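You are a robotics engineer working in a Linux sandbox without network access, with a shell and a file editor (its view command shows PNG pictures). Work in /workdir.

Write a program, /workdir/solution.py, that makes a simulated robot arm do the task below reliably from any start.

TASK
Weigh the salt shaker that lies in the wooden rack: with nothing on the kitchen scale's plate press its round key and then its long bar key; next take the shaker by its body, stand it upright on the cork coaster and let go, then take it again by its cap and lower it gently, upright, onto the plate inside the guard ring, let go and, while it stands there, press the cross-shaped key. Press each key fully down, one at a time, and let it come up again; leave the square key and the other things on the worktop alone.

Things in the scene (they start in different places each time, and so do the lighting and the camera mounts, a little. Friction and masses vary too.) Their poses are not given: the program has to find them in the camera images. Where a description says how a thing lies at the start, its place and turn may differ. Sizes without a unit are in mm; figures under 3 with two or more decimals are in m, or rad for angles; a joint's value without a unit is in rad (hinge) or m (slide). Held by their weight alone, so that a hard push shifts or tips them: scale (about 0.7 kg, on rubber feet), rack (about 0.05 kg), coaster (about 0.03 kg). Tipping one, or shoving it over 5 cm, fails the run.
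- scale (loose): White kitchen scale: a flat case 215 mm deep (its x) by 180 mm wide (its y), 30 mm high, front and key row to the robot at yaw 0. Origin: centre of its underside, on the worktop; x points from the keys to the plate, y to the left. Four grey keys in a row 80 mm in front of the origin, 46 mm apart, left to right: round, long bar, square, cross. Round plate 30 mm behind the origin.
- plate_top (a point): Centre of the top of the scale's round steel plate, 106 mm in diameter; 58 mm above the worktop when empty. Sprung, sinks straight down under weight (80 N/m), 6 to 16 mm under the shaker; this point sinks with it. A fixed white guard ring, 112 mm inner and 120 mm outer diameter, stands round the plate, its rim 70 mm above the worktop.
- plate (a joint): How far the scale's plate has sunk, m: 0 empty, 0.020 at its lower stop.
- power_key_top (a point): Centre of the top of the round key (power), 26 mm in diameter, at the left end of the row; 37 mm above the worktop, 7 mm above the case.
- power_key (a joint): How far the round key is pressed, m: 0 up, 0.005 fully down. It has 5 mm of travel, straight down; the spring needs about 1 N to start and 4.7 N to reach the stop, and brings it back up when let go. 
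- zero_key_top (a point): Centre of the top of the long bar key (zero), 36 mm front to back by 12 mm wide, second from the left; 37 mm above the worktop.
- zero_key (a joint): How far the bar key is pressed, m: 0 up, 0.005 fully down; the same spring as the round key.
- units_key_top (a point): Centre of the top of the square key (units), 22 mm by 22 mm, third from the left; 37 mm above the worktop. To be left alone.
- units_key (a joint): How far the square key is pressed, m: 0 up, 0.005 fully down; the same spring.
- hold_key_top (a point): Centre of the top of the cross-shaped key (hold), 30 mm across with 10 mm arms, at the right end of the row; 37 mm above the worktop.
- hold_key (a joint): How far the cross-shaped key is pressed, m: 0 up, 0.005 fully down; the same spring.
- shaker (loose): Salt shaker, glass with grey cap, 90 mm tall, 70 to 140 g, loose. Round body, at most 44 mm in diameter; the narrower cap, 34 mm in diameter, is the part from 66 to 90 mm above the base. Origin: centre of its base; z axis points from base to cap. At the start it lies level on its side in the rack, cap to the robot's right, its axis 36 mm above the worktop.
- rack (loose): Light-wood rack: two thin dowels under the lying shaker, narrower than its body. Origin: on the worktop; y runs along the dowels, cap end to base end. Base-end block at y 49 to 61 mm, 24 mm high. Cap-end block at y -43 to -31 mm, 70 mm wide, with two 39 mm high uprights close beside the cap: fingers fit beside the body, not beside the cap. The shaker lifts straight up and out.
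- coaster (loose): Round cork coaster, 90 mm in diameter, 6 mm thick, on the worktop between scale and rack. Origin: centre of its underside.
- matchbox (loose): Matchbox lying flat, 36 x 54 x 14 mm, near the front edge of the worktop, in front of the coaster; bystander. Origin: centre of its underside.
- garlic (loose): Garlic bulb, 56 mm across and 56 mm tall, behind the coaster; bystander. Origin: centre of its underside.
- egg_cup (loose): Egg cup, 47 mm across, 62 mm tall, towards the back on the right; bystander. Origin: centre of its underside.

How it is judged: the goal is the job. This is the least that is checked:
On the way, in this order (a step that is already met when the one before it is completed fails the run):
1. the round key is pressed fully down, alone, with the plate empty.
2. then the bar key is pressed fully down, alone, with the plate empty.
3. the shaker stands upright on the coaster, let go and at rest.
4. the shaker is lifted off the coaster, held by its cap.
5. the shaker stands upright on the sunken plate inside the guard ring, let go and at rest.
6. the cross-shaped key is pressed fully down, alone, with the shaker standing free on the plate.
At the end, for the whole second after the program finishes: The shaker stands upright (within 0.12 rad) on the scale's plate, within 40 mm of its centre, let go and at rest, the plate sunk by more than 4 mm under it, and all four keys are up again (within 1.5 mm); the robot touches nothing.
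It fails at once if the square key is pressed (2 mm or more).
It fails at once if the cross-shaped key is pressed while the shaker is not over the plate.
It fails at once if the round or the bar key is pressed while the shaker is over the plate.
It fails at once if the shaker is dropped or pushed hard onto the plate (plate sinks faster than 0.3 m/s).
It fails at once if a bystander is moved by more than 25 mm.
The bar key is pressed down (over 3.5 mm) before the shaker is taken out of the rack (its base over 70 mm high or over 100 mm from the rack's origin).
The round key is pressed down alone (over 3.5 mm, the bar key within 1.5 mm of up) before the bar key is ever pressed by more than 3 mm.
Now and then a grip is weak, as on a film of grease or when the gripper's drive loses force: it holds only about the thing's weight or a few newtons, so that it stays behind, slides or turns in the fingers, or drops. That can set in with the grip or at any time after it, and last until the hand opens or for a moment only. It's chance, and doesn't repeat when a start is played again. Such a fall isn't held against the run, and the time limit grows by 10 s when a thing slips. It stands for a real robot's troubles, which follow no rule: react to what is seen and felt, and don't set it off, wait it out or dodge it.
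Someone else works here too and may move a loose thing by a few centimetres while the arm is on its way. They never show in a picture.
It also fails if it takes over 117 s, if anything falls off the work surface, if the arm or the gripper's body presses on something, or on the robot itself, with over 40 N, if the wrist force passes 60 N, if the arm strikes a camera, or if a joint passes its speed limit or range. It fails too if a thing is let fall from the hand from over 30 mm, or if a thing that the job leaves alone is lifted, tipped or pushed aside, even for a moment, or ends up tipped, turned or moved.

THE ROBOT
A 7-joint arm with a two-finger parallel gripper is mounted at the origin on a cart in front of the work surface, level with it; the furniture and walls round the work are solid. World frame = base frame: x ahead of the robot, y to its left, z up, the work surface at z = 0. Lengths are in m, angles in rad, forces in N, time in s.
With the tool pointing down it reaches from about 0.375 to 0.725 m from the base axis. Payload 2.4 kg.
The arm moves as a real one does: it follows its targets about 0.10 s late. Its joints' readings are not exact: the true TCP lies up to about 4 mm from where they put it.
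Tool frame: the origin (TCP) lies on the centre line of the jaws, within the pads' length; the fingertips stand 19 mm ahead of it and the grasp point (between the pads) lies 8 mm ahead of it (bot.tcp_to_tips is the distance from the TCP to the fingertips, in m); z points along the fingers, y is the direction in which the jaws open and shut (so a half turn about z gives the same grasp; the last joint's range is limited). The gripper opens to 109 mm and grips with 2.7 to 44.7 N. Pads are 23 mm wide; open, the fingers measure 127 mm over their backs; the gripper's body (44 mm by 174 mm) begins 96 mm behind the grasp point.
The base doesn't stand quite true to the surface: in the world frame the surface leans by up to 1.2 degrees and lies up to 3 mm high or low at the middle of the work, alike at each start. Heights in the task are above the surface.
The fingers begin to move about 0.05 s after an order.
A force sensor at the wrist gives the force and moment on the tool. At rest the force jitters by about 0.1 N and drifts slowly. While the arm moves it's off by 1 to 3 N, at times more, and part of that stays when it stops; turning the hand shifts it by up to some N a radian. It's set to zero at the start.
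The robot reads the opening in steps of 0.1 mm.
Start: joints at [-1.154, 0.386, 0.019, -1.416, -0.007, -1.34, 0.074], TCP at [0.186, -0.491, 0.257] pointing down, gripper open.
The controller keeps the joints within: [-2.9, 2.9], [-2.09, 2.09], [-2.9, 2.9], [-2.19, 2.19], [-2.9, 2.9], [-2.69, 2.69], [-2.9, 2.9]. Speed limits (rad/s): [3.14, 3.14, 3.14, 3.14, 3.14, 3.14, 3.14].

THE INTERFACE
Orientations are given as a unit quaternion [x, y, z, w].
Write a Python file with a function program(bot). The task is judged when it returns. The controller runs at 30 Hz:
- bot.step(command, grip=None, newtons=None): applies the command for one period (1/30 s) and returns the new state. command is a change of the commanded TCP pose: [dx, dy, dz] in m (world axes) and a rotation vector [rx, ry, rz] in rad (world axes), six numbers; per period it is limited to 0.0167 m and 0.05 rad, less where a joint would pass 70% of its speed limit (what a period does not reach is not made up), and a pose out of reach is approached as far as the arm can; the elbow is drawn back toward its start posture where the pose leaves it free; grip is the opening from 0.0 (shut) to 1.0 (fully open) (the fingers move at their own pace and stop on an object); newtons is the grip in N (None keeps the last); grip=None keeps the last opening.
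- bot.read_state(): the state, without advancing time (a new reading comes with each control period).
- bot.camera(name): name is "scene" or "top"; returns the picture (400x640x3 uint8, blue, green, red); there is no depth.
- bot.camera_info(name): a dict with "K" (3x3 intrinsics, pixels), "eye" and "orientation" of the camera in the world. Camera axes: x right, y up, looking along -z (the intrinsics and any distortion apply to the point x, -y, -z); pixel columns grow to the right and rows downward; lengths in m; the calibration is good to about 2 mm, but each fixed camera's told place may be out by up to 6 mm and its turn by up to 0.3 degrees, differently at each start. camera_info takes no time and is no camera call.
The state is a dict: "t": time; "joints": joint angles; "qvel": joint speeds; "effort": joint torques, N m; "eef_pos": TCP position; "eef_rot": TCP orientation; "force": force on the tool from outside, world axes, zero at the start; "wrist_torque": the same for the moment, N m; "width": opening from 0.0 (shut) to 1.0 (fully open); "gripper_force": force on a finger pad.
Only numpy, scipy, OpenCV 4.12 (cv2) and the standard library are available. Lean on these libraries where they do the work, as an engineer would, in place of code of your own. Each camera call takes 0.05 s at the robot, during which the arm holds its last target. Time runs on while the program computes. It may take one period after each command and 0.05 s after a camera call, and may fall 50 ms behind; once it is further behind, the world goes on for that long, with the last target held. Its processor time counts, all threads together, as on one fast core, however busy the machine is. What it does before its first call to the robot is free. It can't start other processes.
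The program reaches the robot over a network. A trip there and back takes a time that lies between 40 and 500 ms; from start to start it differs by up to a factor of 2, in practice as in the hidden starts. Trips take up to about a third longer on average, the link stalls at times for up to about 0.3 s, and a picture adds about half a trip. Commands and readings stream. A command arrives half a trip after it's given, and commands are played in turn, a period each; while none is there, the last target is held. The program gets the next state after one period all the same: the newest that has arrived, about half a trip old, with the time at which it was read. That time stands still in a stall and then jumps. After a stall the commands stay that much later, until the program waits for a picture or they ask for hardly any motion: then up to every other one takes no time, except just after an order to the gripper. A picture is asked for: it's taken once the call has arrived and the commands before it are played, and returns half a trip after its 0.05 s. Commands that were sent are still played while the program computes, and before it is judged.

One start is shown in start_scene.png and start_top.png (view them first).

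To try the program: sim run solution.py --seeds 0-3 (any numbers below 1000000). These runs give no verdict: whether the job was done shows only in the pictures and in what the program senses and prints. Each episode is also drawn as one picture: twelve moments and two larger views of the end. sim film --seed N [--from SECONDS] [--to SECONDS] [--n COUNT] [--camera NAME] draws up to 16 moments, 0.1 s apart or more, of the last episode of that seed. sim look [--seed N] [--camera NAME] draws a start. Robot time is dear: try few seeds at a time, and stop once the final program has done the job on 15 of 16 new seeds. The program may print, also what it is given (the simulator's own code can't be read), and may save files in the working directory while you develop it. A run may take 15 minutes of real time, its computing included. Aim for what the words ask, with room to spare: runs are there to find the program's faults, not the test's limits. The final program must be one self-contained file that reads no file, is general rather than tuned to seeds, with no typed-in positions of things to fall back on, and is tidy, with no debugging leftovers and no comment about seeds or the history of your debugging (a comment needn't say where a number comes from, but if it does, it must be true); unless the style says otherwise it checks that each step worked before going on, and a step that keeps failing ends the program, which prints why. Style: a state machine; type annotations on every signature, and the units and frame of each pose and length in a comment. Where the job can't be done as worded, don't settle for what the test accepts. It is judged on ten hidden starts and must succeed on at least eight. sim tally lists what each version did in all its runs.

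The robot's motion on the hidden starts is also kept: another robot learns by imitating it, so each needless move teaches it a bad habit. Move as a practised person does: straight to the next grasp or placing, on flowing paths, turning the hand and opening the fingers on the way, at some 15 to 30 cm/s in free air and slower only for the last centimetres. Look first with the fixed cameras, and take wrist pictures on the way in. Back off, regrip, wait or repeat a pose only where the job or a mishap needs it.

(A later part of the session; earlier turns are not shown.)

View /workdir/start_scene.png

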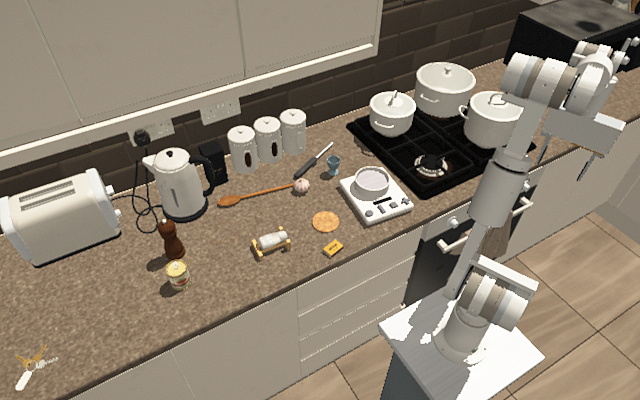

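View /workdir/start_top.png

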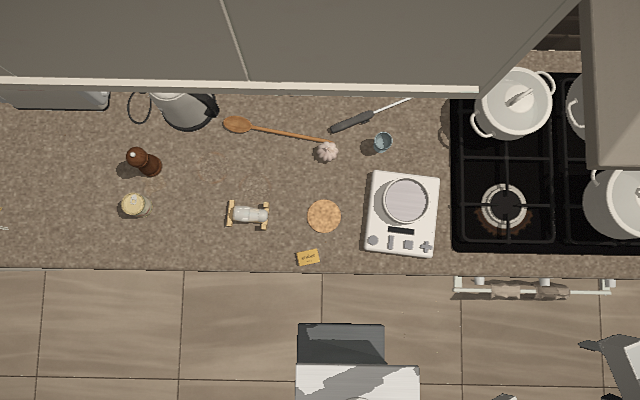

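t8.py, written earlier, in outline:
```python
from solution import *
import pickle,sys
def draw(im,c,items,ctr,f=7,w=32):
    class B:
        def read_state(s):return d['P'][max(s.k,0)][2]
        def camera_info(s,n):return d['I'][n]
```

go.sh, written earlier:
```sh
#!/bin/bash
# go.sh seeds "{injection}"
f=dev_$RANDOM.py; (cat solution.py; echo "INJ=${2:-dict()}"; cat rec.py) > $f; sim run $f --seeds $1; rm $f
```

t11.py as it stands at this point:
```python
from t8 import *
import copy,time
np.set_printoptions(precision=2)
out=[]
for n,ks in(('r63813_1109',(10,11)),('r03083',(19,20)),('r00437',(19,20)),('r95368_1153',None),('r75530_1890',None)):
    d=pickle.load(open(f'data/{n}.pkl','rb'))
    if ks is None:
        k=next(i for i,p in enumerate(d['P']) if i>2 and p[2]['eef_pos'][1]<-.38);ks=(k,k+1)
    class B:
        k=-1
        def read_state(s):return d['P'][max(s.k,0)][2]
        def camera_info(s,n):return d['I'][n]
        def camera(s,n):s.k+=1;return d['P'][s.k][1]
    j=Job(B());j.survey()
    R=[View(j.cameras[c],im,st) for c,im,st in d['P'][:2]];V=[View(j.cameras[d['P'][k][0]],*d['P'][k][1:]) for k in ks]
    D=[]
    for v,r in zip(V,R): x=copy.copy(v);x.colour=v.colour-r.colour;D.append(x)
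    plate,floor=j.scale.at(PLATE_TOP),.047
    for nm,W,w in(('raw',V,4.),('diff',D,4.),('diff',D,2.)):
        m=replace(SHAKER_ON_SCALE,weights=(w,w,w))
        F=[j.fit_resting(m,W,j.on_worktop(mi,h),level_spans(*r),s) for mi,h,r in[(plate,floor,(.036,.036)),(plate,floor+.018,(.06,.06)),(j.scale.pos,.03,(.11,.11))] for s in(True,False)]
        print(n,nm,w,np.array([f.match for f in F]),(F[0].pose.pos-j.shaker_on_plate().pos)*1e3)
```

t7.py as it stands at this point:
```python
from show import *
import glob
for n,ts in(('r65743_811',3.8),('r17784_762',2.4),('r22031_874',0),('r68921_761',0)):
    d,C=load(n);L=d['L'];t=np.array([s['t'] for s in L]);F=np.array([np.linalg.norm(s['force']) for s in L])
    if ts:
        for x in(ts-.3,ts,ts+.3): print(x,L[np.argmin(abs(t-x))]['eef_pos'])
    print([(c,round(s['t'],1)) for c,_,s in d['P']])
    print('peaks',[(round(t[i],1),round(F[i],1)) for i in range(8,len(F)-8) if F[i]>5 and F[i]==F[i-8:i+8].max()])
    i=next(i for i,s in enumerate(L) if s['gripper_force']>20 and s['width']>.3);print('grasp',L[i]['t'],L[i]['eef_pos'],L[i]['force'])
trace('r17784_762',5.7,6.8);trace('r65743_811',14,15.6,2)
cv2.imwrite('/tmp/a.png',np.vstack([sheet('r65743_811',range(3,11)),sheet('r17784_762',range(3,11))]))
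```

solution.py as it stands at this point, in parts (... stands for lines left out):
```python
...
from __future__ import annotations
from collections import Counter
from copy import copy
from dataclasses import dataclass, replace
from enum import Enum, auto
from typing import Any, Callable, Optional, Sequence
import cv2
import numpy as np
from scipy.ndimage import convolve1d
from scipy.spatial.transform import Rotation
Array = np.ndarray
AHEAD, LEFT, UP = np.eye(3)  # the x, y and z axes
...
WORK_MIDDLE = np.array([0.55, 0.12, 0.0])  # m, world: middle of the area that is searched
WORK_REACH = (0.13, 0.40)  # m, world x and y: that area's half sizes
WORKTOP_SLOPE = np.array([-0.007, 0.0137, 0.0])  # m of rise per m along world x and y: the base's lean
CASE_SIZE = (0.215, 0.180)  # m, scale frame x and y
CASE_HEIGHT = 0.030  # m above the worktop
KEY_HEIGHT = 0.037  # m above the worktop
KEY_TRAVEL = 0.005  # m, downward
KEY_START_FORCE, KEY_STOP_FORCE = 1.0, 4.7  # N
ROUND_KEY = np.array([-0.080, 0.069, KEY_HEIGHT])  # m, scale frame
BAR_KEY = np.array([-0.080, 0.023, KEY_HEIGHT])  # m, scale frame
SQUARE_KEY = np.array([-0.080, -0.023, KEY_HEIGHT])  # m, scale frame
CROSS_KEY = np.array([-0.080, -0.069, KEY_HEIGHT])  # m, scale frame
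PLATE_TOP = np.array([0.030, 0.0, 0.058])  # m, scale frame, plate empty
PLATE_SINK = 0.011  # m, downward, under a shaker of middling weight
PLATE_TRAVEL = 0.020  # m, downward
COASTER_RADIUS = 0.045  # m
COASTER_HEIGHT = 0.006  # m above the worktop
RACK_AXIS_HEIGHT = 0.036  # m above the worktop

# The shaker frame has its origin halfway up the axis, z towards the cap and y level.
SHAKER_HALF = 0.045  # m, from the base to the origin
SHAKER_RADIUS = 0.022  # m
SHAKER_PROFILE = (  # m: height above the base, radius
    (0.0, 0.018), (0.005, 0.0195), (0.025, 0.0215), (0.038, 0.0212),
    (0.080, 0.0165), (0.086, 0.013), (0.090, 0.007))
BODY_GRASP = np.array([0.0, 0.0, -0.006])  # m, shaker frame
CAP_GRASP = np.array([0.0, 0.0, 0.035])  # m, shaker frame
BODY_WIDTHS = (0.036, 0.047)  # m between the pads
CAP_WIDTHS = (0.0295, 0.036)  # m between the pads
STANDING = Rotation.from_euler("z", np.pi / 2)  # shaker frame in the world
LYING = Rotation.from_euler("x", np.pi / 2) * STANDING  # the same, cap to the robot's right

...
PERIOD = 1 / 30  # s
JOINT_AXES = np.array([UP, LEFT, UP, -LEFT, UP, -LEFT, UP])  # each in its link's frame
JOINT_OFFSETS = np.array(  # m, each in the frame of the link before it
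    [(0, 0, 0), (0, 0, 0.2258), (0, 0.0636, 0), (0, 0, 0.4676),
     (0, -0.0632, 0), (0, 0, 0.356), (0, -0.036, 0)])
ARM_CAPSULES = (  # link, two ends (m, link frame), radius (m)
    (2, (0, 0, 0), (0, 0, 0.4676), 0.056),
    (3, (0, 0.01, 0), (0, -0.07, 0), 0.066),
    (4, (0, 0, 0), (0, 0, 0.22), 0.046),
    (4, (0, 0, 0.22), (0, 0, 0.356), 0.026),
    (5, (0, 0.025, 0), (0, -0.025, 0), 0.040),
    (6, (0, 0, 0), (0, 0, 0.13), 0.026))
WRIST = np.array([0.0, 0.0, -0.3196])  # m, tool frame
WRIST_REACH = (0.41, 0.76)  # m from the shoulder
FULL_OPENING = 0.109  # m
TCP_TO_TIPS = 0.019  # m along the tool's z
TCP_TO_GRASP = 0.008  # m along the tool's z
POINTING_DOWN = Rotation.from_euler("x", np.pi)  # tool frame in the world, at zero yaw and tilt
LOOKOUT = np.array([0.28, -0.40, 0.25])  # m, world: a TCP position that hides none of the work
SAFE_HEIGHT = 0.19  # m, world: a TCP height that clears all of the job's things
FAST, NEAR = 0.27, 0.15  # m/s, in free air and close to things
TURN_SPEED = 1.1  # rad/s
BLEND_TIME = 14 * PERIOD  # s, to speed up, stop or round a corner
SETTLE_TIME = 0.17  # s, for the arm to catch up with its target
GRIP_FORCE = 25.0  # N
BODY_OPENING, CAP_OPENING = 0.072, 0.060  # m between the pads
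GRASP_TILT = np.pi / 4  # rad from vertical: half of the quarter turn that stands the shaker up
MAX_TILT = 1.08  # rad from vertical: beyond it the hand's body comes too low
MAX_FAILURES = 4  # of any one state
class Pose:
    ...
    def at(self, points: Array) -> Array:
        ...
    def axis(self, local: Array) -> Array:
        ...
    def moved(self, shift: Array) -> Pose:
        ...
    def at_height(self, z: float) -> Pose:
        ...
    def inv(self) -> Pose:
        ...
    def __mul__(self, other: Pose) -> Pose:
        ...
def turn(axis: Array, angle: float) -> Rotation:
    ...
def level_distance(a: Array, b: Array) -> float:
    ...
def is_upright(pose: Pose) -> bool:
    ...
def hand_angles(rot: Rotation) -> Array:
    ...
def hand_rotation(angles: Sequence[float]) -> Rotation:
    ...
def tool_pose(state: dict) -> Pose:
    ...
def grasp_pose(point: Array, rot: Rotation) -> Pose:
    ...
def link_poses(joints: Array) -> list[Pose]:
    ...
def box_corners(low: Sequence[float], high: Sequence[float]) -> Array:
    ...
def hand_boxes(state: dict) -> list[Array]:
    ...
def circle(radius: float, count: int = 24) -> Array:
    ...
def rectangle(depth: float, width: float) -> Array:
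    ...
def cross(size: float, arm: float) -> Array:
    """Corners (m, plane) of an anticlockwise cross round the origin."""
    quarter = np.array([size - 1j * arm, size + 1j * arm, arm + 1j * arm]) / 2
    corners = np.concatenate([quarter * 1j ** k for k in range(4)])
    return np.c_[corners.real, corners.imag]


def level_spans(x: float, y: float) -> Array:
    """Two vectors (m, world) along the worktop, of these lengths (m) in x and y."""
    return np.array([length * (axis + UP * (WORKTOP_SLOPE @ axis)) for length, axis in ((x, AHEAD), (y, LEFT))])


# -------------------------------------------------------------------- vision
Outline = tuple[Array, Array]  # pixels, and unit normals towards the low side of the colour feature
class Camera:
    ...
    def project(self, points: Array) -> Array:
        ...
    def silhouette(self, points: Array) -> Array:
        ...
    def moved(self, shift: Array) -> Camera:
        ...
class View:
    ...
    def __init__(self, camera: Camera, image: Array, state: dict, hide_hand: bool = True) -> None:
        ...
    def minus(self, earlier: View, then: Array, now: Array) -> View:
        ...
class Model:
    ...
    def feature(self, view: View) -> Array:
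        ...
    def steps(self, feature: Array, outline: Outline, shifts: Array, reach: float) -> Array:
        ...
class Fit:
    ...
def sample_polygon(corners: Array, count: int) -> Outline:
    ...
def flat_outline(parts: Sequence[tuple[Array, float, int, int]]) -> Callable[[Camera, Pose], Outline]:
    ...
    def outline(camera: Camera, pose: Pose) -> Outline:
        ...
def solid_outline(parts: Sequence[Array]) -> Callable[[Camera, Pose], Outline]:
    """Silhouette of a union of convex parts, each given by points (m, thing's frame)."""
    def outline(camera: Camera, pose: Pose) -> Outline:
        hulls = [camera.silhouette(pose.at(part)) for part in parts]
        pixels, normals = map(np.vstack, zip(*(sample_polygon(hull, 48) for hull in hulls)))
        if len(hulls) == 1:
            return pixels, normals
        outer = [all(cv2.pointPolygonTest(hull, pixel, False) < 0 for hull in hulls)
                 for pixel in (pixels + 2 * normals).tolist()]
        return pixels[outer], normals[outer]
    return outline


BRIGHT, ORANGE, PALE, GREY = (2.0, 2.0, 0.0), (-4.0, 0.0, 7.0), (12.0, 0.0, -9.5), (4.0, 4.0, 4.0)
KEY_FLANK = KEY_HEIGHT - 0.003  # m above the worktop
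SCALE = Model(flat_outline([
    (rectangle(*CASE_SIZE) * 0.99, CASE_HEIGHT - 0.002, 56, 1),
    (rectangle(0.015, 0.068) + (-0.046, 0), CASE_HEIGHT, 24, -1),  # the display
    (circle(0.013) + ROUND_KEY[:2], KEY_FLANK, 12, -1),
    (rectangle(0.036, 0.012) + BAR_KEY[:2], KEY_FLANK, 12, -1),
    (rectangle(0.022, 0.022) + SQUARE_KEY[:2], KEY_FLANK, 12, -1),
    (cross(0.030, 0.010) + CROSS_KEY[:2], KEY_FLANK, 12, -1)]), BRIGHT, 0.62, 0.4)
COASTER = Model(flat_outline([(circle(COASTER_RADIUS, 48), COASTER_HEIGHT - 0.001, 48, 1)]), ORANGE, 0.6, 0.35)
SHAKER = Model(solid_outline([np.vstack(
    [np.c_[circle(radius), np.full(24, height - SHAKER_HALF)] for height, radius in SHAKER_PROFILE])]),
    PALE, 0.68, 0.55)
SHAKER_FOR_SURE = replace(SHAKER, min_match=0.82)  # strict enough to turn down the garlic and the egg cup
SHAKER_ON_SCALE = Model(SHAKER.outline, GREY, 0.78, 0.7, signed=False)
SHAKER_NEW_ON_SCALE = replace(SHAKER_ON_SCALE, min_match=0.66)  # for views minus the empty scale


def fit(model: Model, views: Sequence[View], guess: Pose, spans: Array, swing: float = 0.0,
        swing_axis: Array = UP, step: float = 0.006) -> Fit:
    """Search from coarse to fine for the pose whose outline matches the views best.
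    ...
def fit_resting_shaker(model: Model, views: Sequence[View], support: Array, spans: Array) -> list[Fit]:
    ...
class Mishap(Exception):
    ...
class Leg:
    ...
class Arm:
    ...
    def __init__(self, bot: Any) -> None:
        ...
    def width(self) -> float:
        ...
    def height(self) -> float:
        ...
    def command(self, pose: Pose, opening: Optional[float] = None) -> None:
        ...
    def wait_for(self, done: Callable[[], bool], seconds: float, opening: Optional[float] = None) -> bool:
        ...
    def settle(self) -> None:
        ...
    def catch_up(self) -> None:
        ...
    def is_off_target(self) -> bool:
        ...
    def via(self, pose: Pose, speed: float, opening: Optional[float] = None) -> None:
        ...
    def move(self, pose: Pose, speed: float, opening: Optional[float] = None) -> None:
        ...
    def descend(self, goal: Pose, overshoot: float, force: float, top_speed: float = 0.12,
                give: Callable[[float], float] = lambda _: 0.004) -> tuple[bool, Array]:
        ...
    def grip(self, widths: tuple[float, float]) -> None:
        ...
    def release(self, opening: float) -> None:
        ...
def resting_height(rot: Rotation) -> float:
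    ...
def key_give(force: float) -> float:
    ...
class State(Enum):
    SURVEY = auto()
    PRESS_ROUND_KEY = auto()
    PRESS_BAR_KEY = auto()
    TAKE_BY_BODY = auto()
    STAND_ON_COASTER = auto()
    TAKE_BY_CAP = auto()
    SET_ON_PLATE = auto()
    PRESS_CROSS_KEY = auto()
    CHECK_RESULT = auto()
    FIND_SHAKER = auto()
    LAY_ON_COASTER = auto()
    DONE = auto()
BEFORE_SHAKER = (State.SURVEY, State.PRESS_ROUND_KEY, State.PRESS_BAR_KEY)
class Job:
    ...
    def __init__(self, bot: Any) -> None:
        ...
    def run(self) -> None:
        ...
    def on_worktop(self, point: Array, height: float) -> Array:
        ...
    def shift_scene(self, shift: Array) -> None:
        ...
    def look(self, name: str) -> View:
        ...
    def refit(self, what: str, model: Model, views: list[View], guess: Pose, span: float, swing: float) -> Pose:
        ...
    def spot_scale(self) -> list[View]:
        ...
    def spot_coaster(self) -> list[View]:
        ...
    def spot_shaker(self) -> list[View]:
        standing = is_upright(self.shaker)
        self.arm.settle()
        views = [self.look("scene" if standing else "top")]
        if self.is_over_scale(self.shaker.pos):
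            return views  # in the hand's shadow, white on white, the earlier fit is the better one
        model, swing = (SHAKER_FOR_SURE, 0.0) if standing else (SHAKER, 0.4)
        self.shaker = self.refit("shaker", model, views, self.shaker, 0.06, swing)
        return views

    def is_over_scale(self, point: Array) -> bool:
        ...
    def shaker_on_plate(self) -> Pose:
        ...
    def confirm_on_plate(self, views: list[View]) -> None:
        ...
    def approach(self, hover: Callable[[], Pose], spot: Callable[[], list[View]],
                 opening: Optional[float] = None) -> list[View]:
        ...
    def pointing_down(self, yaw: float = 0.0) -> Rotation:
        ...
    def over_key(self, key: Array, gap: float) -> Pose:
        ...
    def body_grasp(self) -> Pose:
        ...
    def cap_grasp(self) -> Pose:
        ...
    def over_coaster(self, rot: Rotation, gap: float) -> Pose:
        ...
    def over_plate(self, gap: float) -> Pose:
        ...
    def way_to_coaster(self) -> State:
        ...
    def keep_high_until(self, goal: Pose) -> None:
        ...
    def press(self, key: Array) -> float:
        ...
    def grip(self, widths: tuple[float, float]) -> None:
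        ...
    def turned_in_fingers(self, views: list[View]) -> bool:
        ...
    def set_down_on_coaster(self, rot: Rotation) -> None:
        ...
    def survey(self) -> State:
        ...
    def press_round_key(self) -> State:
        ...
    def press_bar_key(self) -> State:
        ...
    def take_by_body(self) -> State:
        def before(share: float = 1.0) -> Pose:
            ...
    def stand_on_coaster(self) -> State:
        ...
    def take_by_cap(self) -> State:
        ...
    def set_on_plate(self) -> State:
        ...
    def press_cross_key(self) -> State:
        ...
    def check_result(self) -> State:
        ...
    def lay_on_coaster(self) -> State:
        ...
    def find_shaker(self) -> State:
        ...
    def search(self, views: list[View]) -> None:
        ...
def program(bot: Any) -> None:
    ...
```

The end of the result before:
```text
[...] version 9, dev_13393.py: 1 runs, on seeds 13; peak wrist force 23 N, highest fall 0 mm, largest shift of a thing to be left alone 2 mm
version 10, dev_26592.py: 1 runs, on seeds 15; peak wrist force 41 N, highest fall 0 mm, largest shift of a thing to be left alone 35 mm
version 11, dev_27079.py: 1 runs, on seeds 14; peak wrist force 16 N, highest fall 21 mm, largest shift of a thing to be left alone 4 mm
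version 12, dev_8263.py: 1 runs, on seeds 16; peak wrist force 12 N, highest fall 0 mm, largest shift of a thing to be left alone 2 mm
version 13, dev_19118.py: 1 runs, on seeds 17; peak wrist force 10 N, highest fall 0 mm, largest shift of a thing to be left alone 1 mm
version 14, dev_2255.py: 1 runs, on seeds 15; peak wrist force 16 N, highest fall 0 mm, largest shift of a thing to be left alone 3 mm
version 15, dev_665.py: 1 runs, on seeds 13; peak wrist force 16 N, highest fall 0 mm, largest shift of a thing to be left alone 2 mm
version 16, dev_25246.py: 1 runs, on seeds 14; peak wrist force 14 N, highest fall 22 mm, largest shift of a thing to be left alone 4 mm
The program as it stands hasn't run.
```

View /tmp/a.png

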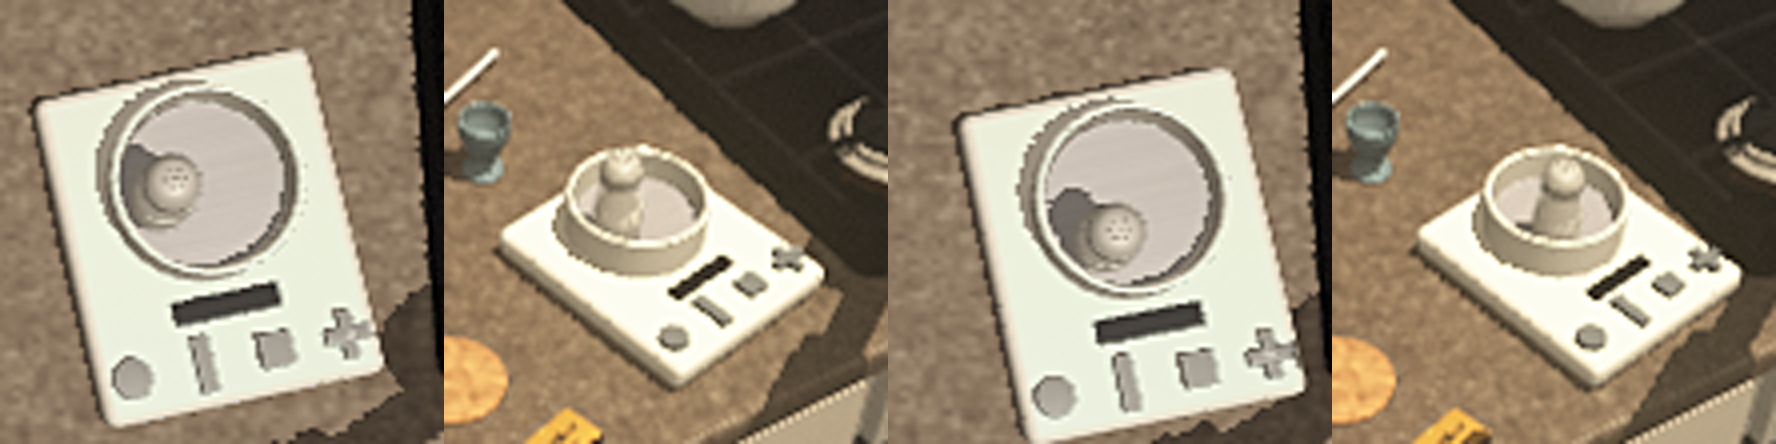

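```bash
cd /workdir; python3 - <<'E'
s=open('solution.py').read()
def rep(a,b):
    global s
    assert s.count(a)==1,(a,s.count(a)); s=s.replace(a,b)
def cut(a,b,new=''):
    global s
    i=s.index(a);j=s.index(b,i);s=s[:i]+new+s[j:]
cut("SHAKER_PROFILE = (","BODY_GRASP =","""# Profiles in m: height above the base, radius.
BODY_PROFILE = ((0.0, 0.018), (0.005, 0.0195), (0.025, 0.0215), (0.038, 0.0212))
CAP_PROFILE = ((0.067, 0.017), (0.080, 0.0165), (0.086, 0.013), (0.090, 0.007))
""")
cut("SHAKER = Model(solid","SHAKER_FOR_SURE","""SHAKER = Model(solid_outline([revolved(BODY_PROFILE + CAP_PROFILE)]), PALE, 0.68, 0.55)
""")
rep("SHAKER_ON_SCALE = Model(SHAKER.outline,","SHAKER_ON_SCALE = Model(joined(SHAKER.outline, solid_outline([revolved(CAP_PROFILE)])),")
rep('''def level_spans(''','''def revolved(profile: Sequence[tuple[float, float]]) -> Array:
    """Points (m, shaker frame) on the rings of a profile."""
    return np.vstack([np.c_[circle(radius), np.full(24, height - SHAKER_HALF)] for height, radius in profile])


def level_spans(''')
rep('''BRIGHT, ORANGE,''','''def joined(*outlines: Callable[[Camera, Pose], Outline]) -> Callable[[Camera, Pose], Outline]:
    """Several outlines of one thing, taken together."""
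    def outline(camera: Camera, pose: Pose) -> Outline:
        pixels, normals = zip(*(part(camera, pose) for part in outlines))
        return np.vstack(pixels), np.vstack(normals)
    return outline


BRIGHT, ORANGE,''')
open('solution.py','w').write(s)
E
cat > t11.py <<'E'
from t8 import *
import glob,time
np.set_printoptions(precision=2)
out=[]
for n in sys.argv[1:]:
  d=pickle.load(open(f'data/{n}.pkl','rb'))
  K=[i for i,p in enumerate(d['P']) if i>2 and p[2]['eef_pos'][1]<-.38 and p[0]=='top'][:2] or [19]
  if n=='r63813_1109':K=K[:1]
  for k in K:
    class B:
        k=-1
        def read_state(s):return d['P'][max(s.k,0)][2]
        def camera_info(s,n):return d['I'][n]
        def camera(s,n):s.k+=1;return d['P'][s.k][1]
    j=Job(B());j.survey();V=[View(j.cameras[d['P'][i][0]],*d['P'][i][1:]) for i in(k,k+1)]
    j.scale=fit(SCALE,V,j.scale,level_spans(.06,.06),.3).pose;plate=j.scale.at(PLATE_TOP)
    D=[v.minus(r,j.first_plate,plate) for v,r in zip(V,j.first_views)]
    for nm,W in(('raw',V),('diff',D)):
        F=[f for su,sp in((plate-UP*.011,.036),(j.scale.at(UP*.03),.08)) for f in fit_resting_shaker(SHAKER_ON_SCALE,W,su,level_spans(sp,sp))]
        print(n,k,nm,np.array([f.match for f in F]),(F[0].pose.pos-j.shaker_on_plate().pos)*1e3)
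    b=max(F,key=lambda f:f.match);print('    best',j.scale.inv().at(b.pose.pos)*1e3,b.pose.axis(UP))
    out.append(np.hstack([draw(d['P'][k+i][1],V[i].camera,[(SHAKER_ON_SCALE,b.pose)],j.scale.pos+UP*.05,4,50) for i in(0,1)]))
out+=[out[0]*0]*(len(out)%2)
cv2.imwrite('/tmp/a.png',np.vstack([np.hstack(out[i:i+2]) for i in range(0,len(out),2)]))
E
./go.sh 18 "dict(drop=(2,1.12))" > /tmp/o1 & ./go.sh 19 "dict(drop=(2,1.25))" >/tmp/o2; wait;  cat /tmp/o[12] | grep -v -e survey -e press_round -e press_bar | cut -c1-260
python3 t11.py r63813_1109 r63813_2145 r03083 r00437 r95368_1153 $(cat /tmp/o[12] | grep -o 'r[0-9_]*.pkl' | cut -d. -f1)
```

View /tmp/a.png

```text
seed 18: ran (69.73 s, 0.89 s of it while the program computed)
  peaks (forces smoothed over 0.04 s; joint_speed as a share of its limit): {'wrist_N': 28.25, 'joint_speed': 0.52}; upsets: ['scale was moved 35 mm at 3.0 s']
  printed:
    [10.2 take_by_body] w41.5 hand1 m0.94 s0.91 d[-1,3,0] r0.00 | shaker1 m0.96 s1.00 d[0,1,0] r0.00
    [14.6 stand_on_coaster] w48.4 coaster1 m0.96 s0.60 d[0,1,0] r0.00 | shaker1 m1.00 s0.56 d[0,-3,0] r0.01 | desc True at[442.3, 127.5, 50.9] dz-1.6 F4.9 n47
    [19.6 take_by_cap] w32.1 sure1 m0.98 s0.62 d[0,-1,0] r0.00
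    [21.9 set_on_plate] w2.5 
    23.7 s, SET_ON_PLATE: the shaker slipped out of the fingers
    [23.7 find_shaker] w72.0 sure2 m0.77 s2.00 d[176,-238,-4] r0.00 | sure2 m0.81 s2.00 d[4,-2,-9] r0.00 | sure2 m0.85 s2.00 d[-9,13,0] r2.70 | sure2 m0.90 s2.00 d[2,-2,-4] r0.02 | sure2 m0.96 s2.00 d[1,-2,-3] r0.06 | sure2 m0.83 s2.00 d[-1,-5,-3] r0.04 | sure
    [28.6 take_by_body] w41.2 shaker1 m0.98 s0.15 d[1,4,0] r0.00 | shaker2 m0.99 s1.04 d[0,1,0] r0.02 | desc False at[541.2, 126.3, 32.2] dz-13.3 F0.4 n76
    [37.2 lay_on_coaster] w49.3 coaster1 m0.87 s0.21 d[52,58,0] r0.00 | coaster2 m0.64 s1.12 d[-1,1,0] r0.00 | desc True at[440.7, 130.5, 37.3] dz0.2 F4.4 n49
    [44.5 take_by_body] w41.4 shaker1 m0.95 s1.00 d[-3,2,0] r0.10 | desc False at[437.5, 127.5, 31.8] dz-13.1 F-0.1 n71
    [51.2 stand_on_coaster] w49.4 coaster1 m0.96 s0.60 d[1,0,0] r0.00 | shaker1 m1.00 s0.52 d[0,-4,0] r0.01 | desc True at[442.5, 128.2, 47.5] dz-3.1 F3.9 n56
    [56.4 take_by_cap] w32.9 sure1 m0.94 s0.69 d[-1,0,0] r0.00
    [58.6 set_on_plate] w39.7 scale1 m0.84 s0.98 d[-1,0,0] r0.00 | desc False at[566.3, -73.0, 135.4] dz-9.2 F0.7 n53
    [63.0 press_cross_key] w0.5 scale1 m0.75 s0.98 d[1,0,0] r0.01 | onscale1 m0.94 s1.00 d[-3,3,0] r0.00 | desc True at[454.2, -136.4, 48.5] dz-8.0 F8.4 n59
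    [67.1 check_result] w0.5 scale1 m0.75 s0.98 d[0,0,0] r0.00 | onscale1 m0.94 s1.00 d[-3,3,0] r0.00
    Done after 68.2 s: the shaker stands on the plate, the cross key was pressed.
    data/r13684_1763.pkl
seed 18 drawn, picture: /workdir/pics/film_27_18.png
1 run
seed 19: ran (66.42 s, 2.59 s of it while the program computed)
  peaks (forces smoothed over 0.04 s; joint_speed as a share of its limit): {'wrist_N': 15.03, 'joint_speed': 0.38}
  printed:
    [9.6 take_by_body] w41.8 hand1 m0.92 s0.91 d[-3,6,0] r0.00 | shaker1 m0.93 s1.00 d[0,0,0] r0.00
    [14.2 stand_on_coaster] w48.2 coaster1 m0.92 s0.62 d[1,0,0] r0.00 | shaker1 m1.00 s0.52 d[0,-1,0] r0.00 | desc True at[503.0, 133.5, 51.7] dz-0.3 F5.3 n45
    [19.1 take_by_cap] w32.3 sure1 m0.98 s0.58 d[0,-2,0] r0.00
    [21.6 set_on_plate] w2.6 
    23.6 s, SET_ON_PLATE: the shaker slipped out of the fingers
    [23.6 find_shaker] w72.0 sure2 m0.64 s2.00 d[115,-22,-1] r0.00 | sure2 m0.65 s2.00 d[-1,1,3] r0.00 | sure2 m0.82 s2.00 d[113,-44,-1] r0.00 | sure2 m0.94 s2.00 d[3,-2,-9] r0.10 | sure2 m0.94 s2.00 d[0,0,0] r0.00 | sure2 m0.77 s2.00 d[8,2,-15] r0.09 | sure2 
    [28.9 take_by_body] w72.0 shaker1 m0.90 s0.90 d[0,0,0] r0.00 | desc True at[665.2, 77.1, 60.1] dz18.5 F5.9 n21
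    34.8 s, TAKE_BY_BODY: a finger landed on something
    [34.8 find_shaker] w72.0 sure2 m0.96 s1.46 d[-1,-1,0] r0.04
    [36.6 take_by_body] w72.0 shaker1 m0.86 s1.00 d[1,1,0] r0.04 | desc True at[665.3, 75.6, 52.8] dz11.3 F4.1 n26
    39.4 s, TAKE_BY_BODY: a finger landed on something
    [39.4 find_shaker] w72.0 sure2 m0.60 s2.00 d[109,-22,-1] r0.00 | sure2 m0.61 s2.00 d[-1,0,2] r0.00 | sure2 m0.66 s2.00 d[105,-35,-1] r3.07 | sure2 m0.67 s2.00 d[3,-5,-10] r0.23 | sure2 m0.77 s2.00 d[4,-2,-3] r0.23 | sure2 m0.96 s2.00 d[5,-10,-11] r0.01 | s
    [45.6 take_by_body] w72.0 shaker1 m0.95 s0.96 d[0,0,0] r0.02 | desc True at[659.2, 75.9, 44.6] dz3.0 F4.3 n41
    52.0 s, TAKE_BY_BODY: a finger landed on something
    [52.0 find_shaker] w72.0 sure2 m0.62 s2.00 d[108,-22,-1] r0.00 | sure2 m0.63 s2.00 d[0,0,3] r0.00 | sure2 m0.65 s2.00 d[105,-35,-1] r3.07 | sure2 m0.71 s2.00 d[3,-7,-10] r0.25 | sure2 m0.68 s2.00 d[0,2,1] r0.04 | sure2 m0.95 s2.00 d[5,-10,-11] r0.01 | sure
    [58.3 take_by_body] w72.0 shaker1 m0.95 s0.94 d[0,0,0] r0.03 | desc True at[659.2, 75.8, 42.7] dz1.0 F4.1 n44
    64.8 s, TAKE_BY_BODY: a finger landed on something
    Giving up: TAKE_BY_BODY failed 4 times.
    data/r19101_1517.pkl
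seed 19 drawn, picture: /workdir/pics/film_26_19.png
1 run
r63813_1109 10 raw [0.83 0.83 0.72 0.84 0.86 0.77] [-21.75  39.    13.36]
r63813_1109 10 diff [0.82 0.75 0.6  0.82 0.75 0.67] [-11.25  28.5   -3.88]
    best [24.11 30.54 88.71] [0. 0. 1.]
r63813_2145 11 raw [0.83 0.87 0.75 0.85 0.86 0.77] [-12.    29.25   1.35]
r63813_2145 11 diff [0.8  0.76 0.58 0.82 0.72 0.59] [-11.25  27.75  -3.89]
    best [29.77 24.12 81.2 ] [0. 0. 1.]
r63813_2145 16 raw [0.87 0.77 0.68 0.84 0.76 0.76] [-26.25  19.5   11.17]
r63813_2145 16 diff [0.82 0.75 0.69 0.81 0.74 0.68] [-24.    16.5   -6.93]
    best [ 8.99 20.16 84.93] [0. 0. 1.]
r03083 19 raw [0.88 0.76 0.74 0.72 0.75 0.68] [-2.25 -3.75 -4.21]
r03083 19 diff [0.86 0.83 0.67 0.87 0.7  0.71] [-2.25 -3.75 -7.19]
    best [28.73 -3.67 84.36] [0. 0. 1.]
r00437 19 raw [0.84 0.8  0.76 0.75 0.87 0.81] [-15.75  17.25  14.44]
r00437 19 diff [0.83 0.8  0.81 0.79 0.81 0.74] [-14.25  15.75  11.66]
    best [ 19.62  18.53 103.55] [0. 0. 1.]
r95368_1153 7 raw [0.53 0.69 0.6  0.72 0.84 0.76] [-30.   -24.   -19.99]
r95368_1153 7 diff [0.29 0.32 0.29 0.31 0.42 0.41] [-12.   -24.75  13.42]
    best [-81.58 -50.42  30.41] [-0.64 -0.75  0.17]
r13684_1763 10 raw [0.53 0.62 0.58 0.69 0.87 0.74] [28.5  21.75 -9.26]
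r13684_1763 10 diff [0.61 0.61 0.64 0.68 0.7  0.65] [53.25 36.   14.63]
    best [-79.74   6.53  36.29] [0.94 0.32 0.14]
r19101_1517 9 raw [0.56 0.69 0.64 0.74 0.86 0.74] [-54.75   8.25  22.9 ]
r19101_1517 9 diff [0.27 0.51 0.37 0.38 0.48 0.42] [31.5   2.25 -1.26]
    best [-17.41  17.79  46.36] [-0.83 -0.51 -0.24]
r19101_1517 17 raw [0.54 0.68 0.64 0.74 0.86 0.7 ] [-53.25   6.     6.4 ]
r19101_1517 17 diff [0.27 0.49 0.32 0.38 0.49 0.41] [31.5   0.75 -0.68]
    best [-18.08  21.73  48.  ] [-0.79 -0.48 -0.38]
```

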